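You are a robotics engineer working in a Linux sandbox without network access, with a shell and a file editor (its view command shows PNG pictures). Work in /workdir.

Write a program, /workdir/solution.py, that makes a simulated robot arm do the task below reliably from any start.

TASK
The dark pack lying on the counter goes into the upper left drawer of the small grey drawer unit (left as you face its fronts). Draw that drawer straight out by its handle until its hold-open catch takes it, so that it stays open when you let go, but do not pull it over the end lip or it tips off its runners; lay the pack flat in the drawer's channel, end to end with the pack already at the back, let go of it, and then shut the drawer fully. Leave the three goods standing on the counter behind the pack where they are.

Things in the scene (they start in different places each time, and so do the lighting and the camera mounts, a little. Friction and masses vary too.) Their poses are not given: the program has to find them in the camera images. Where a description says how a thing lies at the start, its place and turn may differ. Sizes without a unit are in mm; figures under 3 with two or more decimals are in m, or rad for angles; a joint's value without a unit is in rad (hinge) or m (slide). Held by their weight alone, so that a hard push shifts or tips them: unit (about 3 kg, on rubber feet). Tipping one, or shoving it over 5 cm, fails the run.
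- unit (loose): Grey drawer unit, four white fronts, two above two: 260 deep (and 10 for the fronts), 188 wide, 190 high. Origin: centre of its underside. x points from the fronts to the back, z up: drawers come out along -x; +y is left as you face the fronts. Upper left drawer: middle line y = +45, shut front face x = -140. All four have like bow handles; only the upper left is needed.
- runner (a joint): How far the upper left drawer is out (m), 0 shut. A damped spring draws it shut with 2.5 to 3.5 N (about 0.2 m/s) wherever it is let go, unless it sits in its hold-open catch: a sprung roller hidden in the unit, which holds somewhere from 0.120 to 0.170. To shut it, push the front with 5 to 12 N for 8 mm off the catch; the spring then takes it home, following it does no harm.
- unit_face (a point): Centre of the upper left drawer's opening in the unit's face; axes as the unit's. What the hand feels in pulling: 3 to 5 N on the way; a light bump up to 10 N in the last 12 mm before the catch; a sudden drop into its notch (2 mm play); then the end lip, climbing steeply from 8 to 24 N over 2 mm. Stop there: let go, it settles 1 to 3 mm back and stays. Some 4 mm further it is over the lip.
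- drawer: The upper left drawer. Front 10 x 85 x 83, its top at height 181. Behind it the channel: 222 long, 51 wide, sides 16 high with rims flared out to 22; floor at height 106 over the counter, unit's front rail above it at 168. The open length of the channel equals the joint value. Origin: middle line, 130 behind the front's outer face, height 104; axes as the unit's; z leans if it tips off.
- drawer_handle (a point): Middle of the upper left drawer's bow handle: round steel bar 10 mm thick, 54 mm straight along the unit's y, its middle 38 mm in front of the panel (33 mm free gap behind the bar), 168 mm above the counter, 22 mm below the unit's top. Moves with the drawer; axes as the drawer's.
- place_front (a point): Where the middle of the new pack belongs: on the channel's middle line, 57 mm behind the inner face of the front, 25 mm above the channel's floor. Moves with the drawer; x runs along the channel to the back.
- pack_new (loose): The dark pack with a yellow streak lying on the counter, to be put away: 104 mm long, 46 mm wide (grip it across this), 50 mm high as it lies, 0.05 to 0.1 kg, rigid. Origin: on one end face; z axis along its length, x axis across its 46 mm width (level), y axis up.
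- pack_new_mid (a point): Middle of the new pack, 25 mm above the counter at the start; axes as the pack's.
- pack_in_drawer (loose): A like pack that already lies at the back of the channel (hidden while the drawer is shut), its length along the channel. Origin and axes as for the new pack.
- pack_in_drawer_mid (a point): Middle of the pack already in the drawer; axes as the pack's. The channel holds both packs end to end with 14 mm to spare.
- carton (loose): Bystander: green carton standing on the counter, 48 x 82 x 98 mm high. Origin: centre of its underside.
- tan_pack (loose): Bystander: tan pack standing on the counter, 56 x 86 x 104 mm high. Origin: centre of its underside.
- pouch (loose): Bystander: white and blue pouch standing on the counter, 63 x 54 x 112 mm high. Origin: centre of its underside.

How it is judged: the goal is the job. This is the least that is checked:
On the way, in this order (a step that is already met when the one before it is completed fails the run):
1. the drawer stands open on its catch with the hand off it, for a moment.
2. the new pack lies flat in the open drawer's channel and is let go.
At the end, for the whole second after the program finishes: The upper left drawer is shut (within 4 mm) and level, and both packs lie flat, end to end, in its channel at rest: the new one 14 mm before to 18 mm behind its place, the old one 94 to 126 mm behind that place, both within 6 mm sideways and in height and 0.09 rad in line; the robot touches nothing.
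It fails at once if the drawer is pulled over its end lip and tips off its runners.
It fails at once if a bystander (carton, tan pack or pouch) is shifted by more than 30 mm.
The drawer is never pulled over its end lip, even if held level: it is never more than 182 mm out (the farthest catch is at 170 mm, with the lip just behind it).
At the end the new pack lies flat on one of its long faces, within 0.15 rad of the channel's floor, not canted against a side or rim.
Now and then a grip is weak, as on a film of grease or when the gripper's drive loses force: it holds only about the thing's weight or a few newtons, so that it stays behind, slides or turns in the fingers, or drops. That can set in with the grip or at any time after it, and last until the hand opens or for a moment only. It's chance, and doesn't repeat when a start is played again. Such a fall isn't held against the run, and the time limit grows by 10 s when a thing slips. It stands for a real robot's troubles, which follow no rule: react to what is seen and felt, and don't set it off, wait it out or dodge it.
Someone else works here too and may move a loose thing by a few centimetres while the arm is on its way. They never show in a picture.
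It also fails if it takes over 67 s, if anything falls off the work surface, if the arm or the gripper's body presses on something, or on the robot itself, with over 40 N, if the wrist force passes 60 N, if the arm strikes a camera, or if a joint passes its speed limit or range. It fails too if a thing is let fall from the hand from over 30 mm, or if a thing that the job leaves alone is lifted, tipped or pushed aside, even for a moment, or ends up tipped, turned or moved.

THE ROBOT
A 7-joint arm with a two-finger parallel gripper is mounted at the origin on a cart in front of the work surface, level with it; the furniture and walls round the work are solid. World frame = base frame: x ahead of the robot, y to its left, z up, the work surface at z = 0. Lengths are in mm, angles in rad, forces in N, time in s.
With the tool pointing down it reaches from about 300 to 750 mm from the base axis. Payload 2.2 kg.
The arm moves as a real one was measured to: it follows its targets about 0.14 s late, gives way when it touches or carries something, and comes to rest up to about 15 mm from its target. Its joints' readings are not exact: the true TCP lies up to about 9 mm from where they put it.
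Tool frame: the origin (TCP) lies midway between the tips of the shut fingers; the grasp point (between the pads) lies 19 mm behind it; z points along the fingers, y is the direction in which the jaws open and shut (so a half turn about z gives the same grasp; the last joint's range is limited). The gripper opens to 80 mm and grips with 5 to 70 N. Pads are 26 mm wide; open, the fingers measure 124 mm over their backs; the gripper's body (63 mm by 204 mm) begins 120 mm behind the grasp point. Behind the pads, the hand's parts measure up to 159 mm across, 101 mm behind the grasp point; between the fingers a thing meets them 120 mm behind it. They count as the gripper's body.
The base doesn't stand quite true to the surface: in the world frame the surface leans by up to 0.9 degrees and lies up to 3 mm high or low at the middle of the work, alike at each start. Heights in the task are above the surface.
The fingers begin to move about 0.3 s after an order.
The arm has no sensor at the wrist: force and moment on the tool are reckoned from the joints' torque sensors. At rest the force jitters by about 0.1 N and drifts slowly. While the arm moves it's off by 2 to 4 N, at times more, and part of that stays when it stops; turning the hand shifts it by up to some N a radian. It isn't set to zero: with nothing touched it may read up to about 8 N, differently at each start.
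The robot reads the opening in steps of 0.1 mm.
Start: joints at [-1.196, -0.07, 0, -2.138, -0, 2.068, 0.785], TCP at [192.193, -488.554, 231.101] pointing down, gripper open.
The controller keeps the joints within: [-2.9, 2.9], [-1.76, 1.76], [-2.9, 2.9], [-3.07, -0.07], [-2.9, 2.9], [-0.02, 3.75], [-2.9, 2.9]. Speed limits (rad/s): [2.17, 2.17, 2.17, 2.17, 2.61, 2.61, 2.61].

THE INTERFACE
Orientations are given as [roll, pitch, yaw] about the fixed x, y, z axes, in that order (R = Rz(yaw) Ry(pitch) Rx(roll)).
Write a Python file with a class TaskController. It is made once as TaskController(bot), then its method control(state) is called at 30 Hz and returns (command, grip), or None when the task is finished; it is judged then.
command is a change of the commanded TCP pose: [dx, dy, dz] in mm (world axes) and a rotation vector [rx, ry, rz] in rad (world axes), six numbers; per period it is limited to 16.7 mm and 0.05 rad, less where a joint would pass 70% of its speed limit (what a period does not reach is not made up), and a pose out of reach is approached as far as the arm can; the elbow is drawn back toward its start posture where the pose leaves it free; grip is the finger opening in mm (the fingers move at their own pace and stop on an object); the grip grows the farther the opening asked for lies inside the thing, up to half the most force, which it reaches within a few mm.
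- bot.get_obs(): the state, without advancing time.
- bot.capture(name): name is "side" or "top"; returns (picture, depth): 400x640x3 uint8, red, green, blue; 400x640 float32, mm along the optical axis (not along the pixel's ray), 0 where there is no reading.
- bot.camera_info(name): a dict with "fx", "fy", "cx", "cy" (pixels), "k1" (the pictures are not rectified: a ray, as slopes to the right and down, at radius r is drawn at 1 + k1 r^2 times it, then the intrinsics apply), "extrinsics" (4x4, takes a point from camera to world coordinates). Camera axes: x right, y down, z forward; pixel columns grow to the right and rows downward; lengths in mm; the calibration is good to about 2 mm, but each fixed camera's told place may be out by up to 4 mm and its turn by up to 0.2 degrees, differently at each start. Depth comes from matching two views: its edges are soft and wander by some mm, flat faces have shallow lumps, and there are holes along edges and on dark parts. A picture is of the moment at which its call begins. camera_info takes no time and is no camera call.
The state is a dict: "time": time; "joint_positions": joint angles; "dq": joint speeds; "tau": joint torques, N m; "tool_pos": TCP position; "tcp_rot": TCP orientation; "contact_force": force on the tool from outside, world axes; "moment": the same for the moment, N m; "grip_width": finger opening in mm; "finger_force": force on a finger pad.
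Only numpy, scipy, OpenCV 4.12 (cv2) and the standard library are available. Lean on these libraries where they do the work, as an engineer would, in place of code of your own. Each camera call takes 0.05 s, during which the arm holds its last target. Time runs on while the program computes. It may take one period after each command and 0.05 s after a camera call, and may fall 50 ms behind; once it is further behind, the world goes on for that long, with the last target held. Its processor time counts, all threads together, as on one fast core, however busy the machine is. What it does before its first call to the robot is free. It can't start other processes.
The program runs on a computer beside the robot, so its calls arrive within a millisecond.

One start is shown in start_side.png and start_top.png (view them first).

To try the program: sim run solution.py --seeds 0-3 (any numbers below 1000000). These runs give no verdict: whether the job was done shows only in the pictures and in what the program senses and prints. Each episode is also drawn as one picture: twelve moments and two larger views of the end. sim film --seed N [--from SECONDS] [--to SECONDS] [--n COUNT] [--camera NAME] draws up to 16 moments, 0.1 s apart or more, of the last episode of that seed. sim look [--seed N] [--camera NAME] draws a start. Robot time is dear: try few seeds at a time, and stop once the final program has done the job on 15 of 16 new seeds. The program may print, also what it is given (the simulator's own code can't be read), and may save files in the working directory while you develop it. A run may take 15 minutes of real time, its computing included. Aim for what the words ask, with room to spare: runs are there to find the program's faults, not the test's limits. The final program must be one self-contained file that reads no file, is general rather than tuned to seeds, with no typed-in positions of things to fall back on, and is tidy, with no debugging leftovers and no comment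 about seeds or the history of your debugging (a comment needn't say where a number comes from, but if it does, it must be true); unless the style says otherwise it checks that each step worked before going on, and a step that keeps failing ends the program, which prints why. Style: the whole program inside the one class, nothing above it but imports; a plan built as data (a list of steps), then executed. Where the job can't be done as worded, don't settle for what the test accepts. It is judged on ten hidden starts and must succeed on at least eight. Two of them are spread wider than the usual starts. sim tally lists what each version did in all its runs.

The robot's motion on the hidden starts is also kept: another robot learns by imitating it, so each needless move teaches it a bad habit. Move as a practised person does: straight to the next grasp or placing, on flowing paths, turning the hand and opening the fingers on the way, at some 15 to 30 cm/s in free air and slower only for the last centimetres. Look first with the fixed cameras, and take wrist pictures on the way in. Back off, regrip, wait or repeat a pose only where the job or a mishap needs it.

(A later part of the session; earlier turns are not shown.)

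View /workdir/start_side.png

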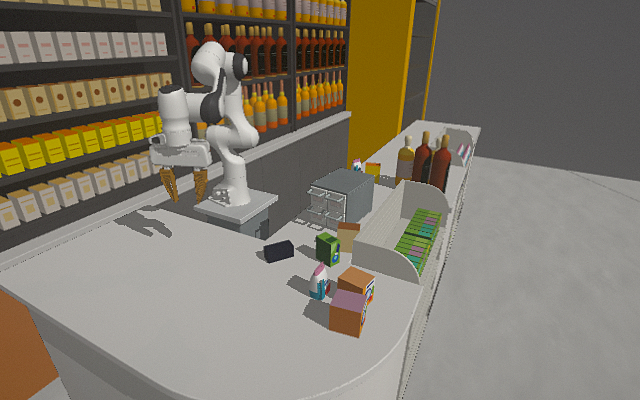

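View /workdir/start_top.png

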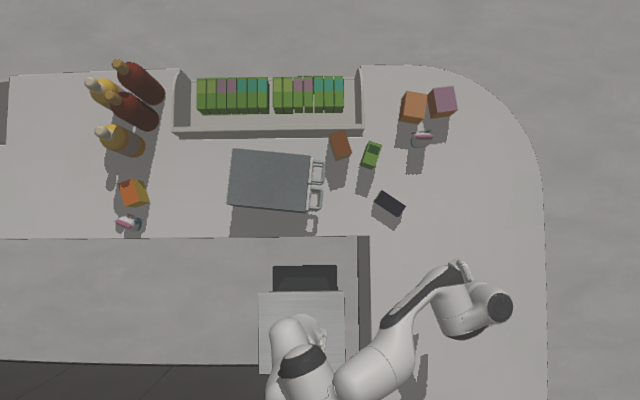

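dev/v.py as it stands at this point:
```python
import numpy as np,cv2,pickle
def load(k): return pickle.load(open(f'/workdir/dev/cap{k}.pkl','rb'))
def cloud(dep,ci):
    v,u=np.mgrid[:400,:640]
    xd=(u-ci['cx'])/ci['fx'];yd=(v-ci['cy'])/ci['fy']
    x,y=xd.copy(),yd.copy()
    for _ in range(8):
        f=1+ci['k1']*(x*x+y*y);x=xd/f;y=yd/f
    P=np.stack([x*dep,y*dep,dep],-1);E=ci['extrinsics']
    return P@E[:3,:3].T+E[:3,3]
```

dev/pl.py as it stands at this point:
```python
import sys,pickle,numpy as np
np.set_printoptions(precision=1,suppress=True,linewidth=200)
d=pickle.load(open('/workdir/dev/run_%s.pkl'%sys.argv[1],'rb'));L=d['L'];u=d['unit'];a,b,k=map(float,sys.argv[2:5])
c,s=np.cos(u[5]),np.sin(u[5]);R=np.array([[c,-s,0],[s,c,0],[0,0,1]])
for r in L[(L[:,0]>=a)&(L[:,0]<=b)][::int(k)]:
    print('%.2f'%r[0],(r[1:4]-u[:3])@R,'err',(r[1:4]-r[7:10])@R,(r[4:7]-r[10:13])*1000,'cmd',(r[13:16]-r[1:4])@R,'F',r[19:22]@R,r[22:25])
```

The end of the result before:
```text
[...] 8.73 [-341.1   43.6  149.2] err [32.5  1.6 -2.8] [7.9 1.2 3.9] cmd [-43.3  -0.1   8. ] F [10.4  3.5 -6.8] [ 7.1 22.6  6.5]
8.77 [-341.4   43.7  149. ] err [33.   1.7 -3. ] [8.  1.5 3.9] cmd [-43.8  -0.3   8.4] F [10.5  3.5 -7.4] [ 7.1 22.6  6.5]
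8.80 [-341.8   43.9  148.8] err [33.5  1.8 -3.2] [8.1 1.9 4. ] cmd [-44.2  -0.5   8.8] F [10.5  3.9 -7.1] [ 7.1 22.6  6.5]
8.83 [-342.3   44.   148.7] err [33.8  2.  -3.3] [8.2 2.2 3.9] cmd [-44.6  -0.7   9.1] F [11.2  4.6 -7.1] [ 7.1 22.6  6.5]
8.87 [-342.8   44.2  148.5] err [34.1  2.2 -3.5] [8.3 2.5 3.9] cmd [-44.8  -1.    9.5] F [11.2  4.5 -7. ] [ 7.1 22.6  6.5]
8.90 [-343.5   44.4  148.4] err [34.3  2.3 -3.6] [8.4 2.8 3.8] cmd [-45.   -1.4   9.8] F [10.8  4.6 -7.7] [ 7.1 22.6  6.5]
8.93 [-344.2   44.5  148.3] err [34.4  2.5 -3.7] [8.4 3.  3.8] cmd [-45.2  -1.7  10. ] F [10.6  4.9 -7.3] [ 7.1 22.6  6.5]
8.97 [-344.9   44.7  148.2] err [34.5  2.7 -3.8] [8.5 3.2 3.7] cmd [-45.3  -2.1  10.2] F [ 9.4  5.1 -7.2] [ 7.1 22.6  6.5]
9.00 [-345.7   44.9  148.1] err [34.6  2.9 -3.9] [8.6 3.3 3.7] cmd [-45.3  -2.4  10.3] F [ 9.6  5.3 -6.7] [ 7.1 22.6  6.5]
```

View /workdir/pics/film_27_0.png

```bash
cd /workdir; python3 dev/pl.py 413050 9 10.2 2; cd dev; cat > sv.py <<'E'
from v import *
import sys
d=pickle.load(open('run_%s.pkl'%sys.argv[1],'rb'));T=[]
idx=list(map(int,sys.argv[2:])) or range(len(d['views']))
for i in idx:
    v=d['views'][i];n='top' if 'top' in v else 'side';im,dep=v[n][0]
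    sl=np.s_[120:280,250:430] if n=='top' else np.s_[140:276,240:393]
    a=cv2.resize(im[sl][...,::-1],(480,427),interpolation=cv2.INTER_CUBIC);cv2.putText(a,'%d t=%.1f'%(i,v['obs']['time']),(5,20),0,.7,(0,0,255),2);T.append(a)
T+=[T[0]*0]*(-len(T)%4)
cv2.imwrite('d.png',np.vstack([np.hstack(T[i:i+4]) for i in range(0,len(T),4)]))
E
python3 sv.py 413050 2 3 4 5 6 7 8 9
```

View /workdir/dev/d.png

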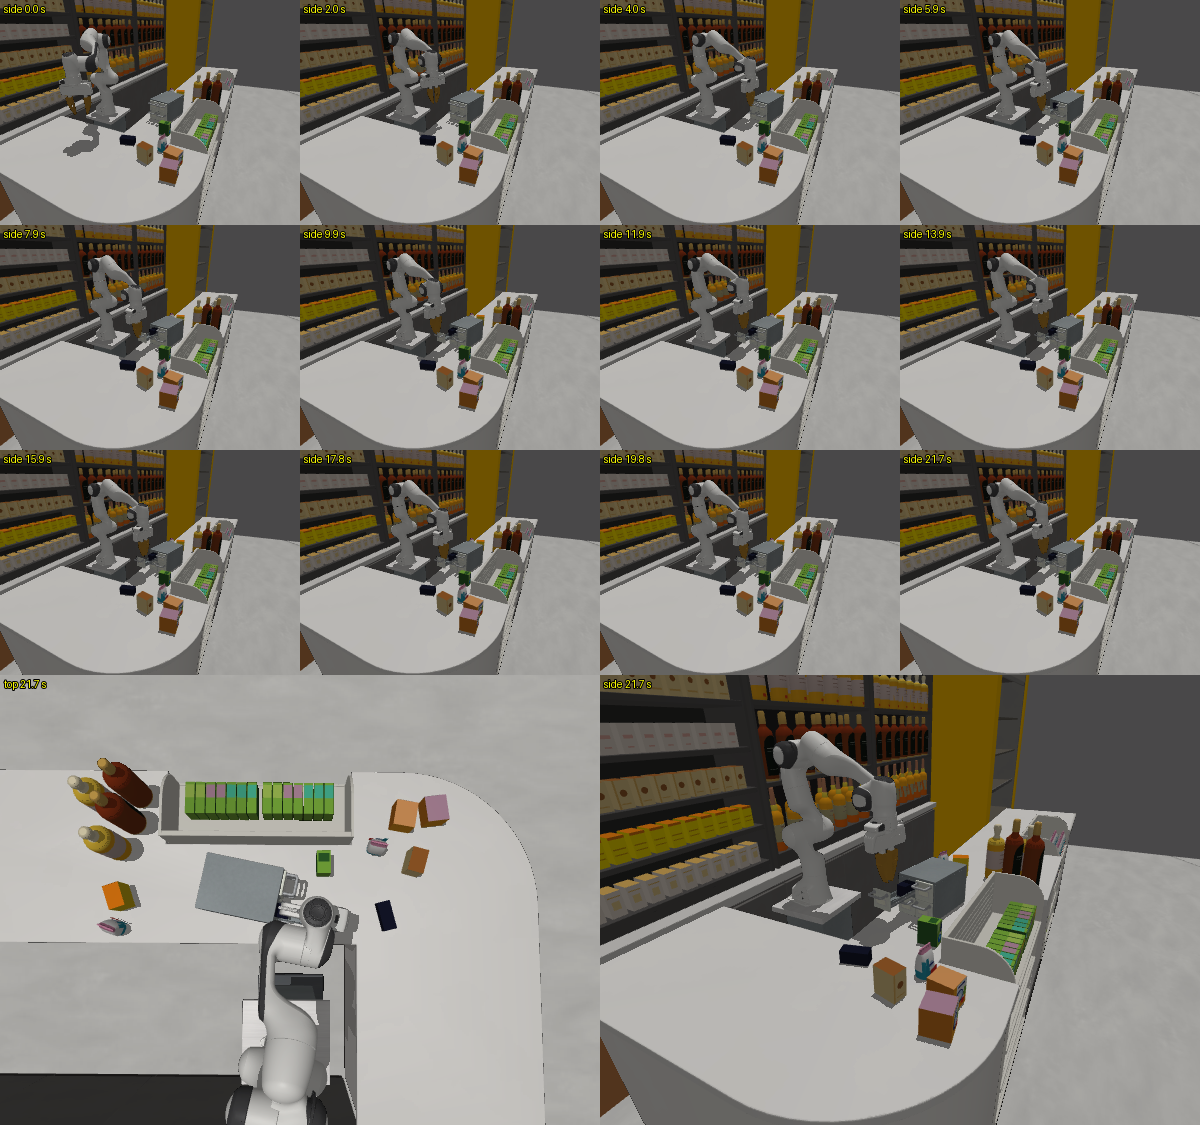

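```text
9.00 [-345.7   44.9  148.1] err [34.6  2.9 -3.9] [8.6 3.3 3.7] cmd [-45.3  -2.4  10.3] F [ 9.6  5.3 -6.7] [ 7.1 22.6  6.5]
9.07 [-347.3   45.2  148.1] err [-2. -0.  0.] [0. 0. 0.] cmd [-28.9  -2.6   7.1] F [ 8.6  5.9 -7.4] [ 7.1 22.6 26. ]
9.13 [-348.3   45.4  148. ] err [-3.1  0.2 -0.1] [ 0.1  0.1 -0.1] cmd [-3.8 -2.7  2.1] F [ 6.   6.1 -6.9] [ 7.1 22.6 26. ]
9.20 [-346.8   45.2  147.9] err [-1.6 -0.1 -0.2] [-0.2  0.4  3.3] cmd [-5.3 -2.1  2.3] F [-2.6  7.   1.7] [ 7.1 22.6 26. ]
9.27 [-345.4   44.3  148.4] err [-0.1 -0.9  0.3] [-1.  -0.6  6.8] cmd [-6.8 -0.2  1.3] F [-2.2 10.4  3.9] [ 7.1 22.6 26. ]
9.33 [-345.    44.4  148.3] err [ 0.2 -0.8  0.2] [-1.  -0.1  7.6] cmd [-7.1 -0.4  1.3] F [-2.   9.4  2.4] [ 7.1 22.6 26. ]
9.40 [-345.    44.4  148.3] err [ 0.2 -0.8  0.2] [-0.9 -0.1  7.6] cmd [-7.1 -0.4  1.4] F [-1.8  8.6  1.2] [ 8.3  3.6 26. ]
9.47 [-345.    44.4  148.3] err [ 0.3 -0.8  0.2] [-1.  -0.1  7.7] cmd [-7.7 -1.1  6.6] F [-1.7  6.8  0.2] [13.2  0.8 26. ]
9.53 [-344.6   44.3  148.4] err [ 0.7 -1.   0.1] [-1.1 -0.2  8.6] cmd [-8.2  0.5 18.4] F [-2.7  6.3 -2.1] [19.5  0.  26. ]
9.60 [-344.7   43.8  149.1] err [ 0.5 -1.4 -1.4] [-1.3 -1.1  8.5] cmd [-7.5  3.  32.9] F [-3.7  7.  -2.7] [24.3  0.  26. ]
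9.67 [-344.8   44.   152.8] err [ 0.4 -1.2 -3.2] [-0.5  2.4  7.6] cmd [-7.   3.3 45.4] F [-5.   7.5 -3.1] [25.6  0.  26. ]
9.73 [-344.8   44.6  161.2] err [ 0.5 -0.6 -3.3] [0.9 8.2 5.1] cmd [-7.   1.9 48.5] F [-2.5  6.2 -4.5] [25.9  0.  26. ]
9.80 [-345.    43.7  174. ] err [ 0.3 -1.5 -0.7] [1.  7.4 2.9] cmd [-6.8  3.  38.6] F [-2.2  5.4 -2.2] [26.  0. 26.]
9.87 [-345.3   42.   188.2] err [-0.1 -3.2  3.6] [-0.3 -0.8  1.8] cmd [-6.4  5.7 18.5] F [-2.9  7.2 -2.6] [26.  0. 26.]
9.93 [-345.5   41.1  199.3] err [-0.2 -4.1  7.1] [ -2.  -10.8   1.4] cmd [-6.2  7.4 -0.3] F [-3.7  7.6 -0. ] [26.  0. 26.]
10.05 [-345.3   41.9  205.6] err [-0.1 -3.4  7.3] [ -3.  -17.1   1.2] cmd [-6.5  6.6 -8.4] F [-2.   8.8 -2.1] [26.  0. 26.]
10.12 [-345.1   43.3  204.2] err [ 0.2 -1.9  4.6] [ -2.  -12.2   1.1] cmd [-7.2  3.7 -4.6] F [-1.2  6.2 -2.2] [26.  0. 26.]
10.18 [-344.8   44.8  202.2] err [ 0.5 -0.5  1.9] [-1.  -6.9  1. ] cmd [-7.9  0.7  0.1] F [-2.7  6.1 -2.7] [26.  0. 26.]
```

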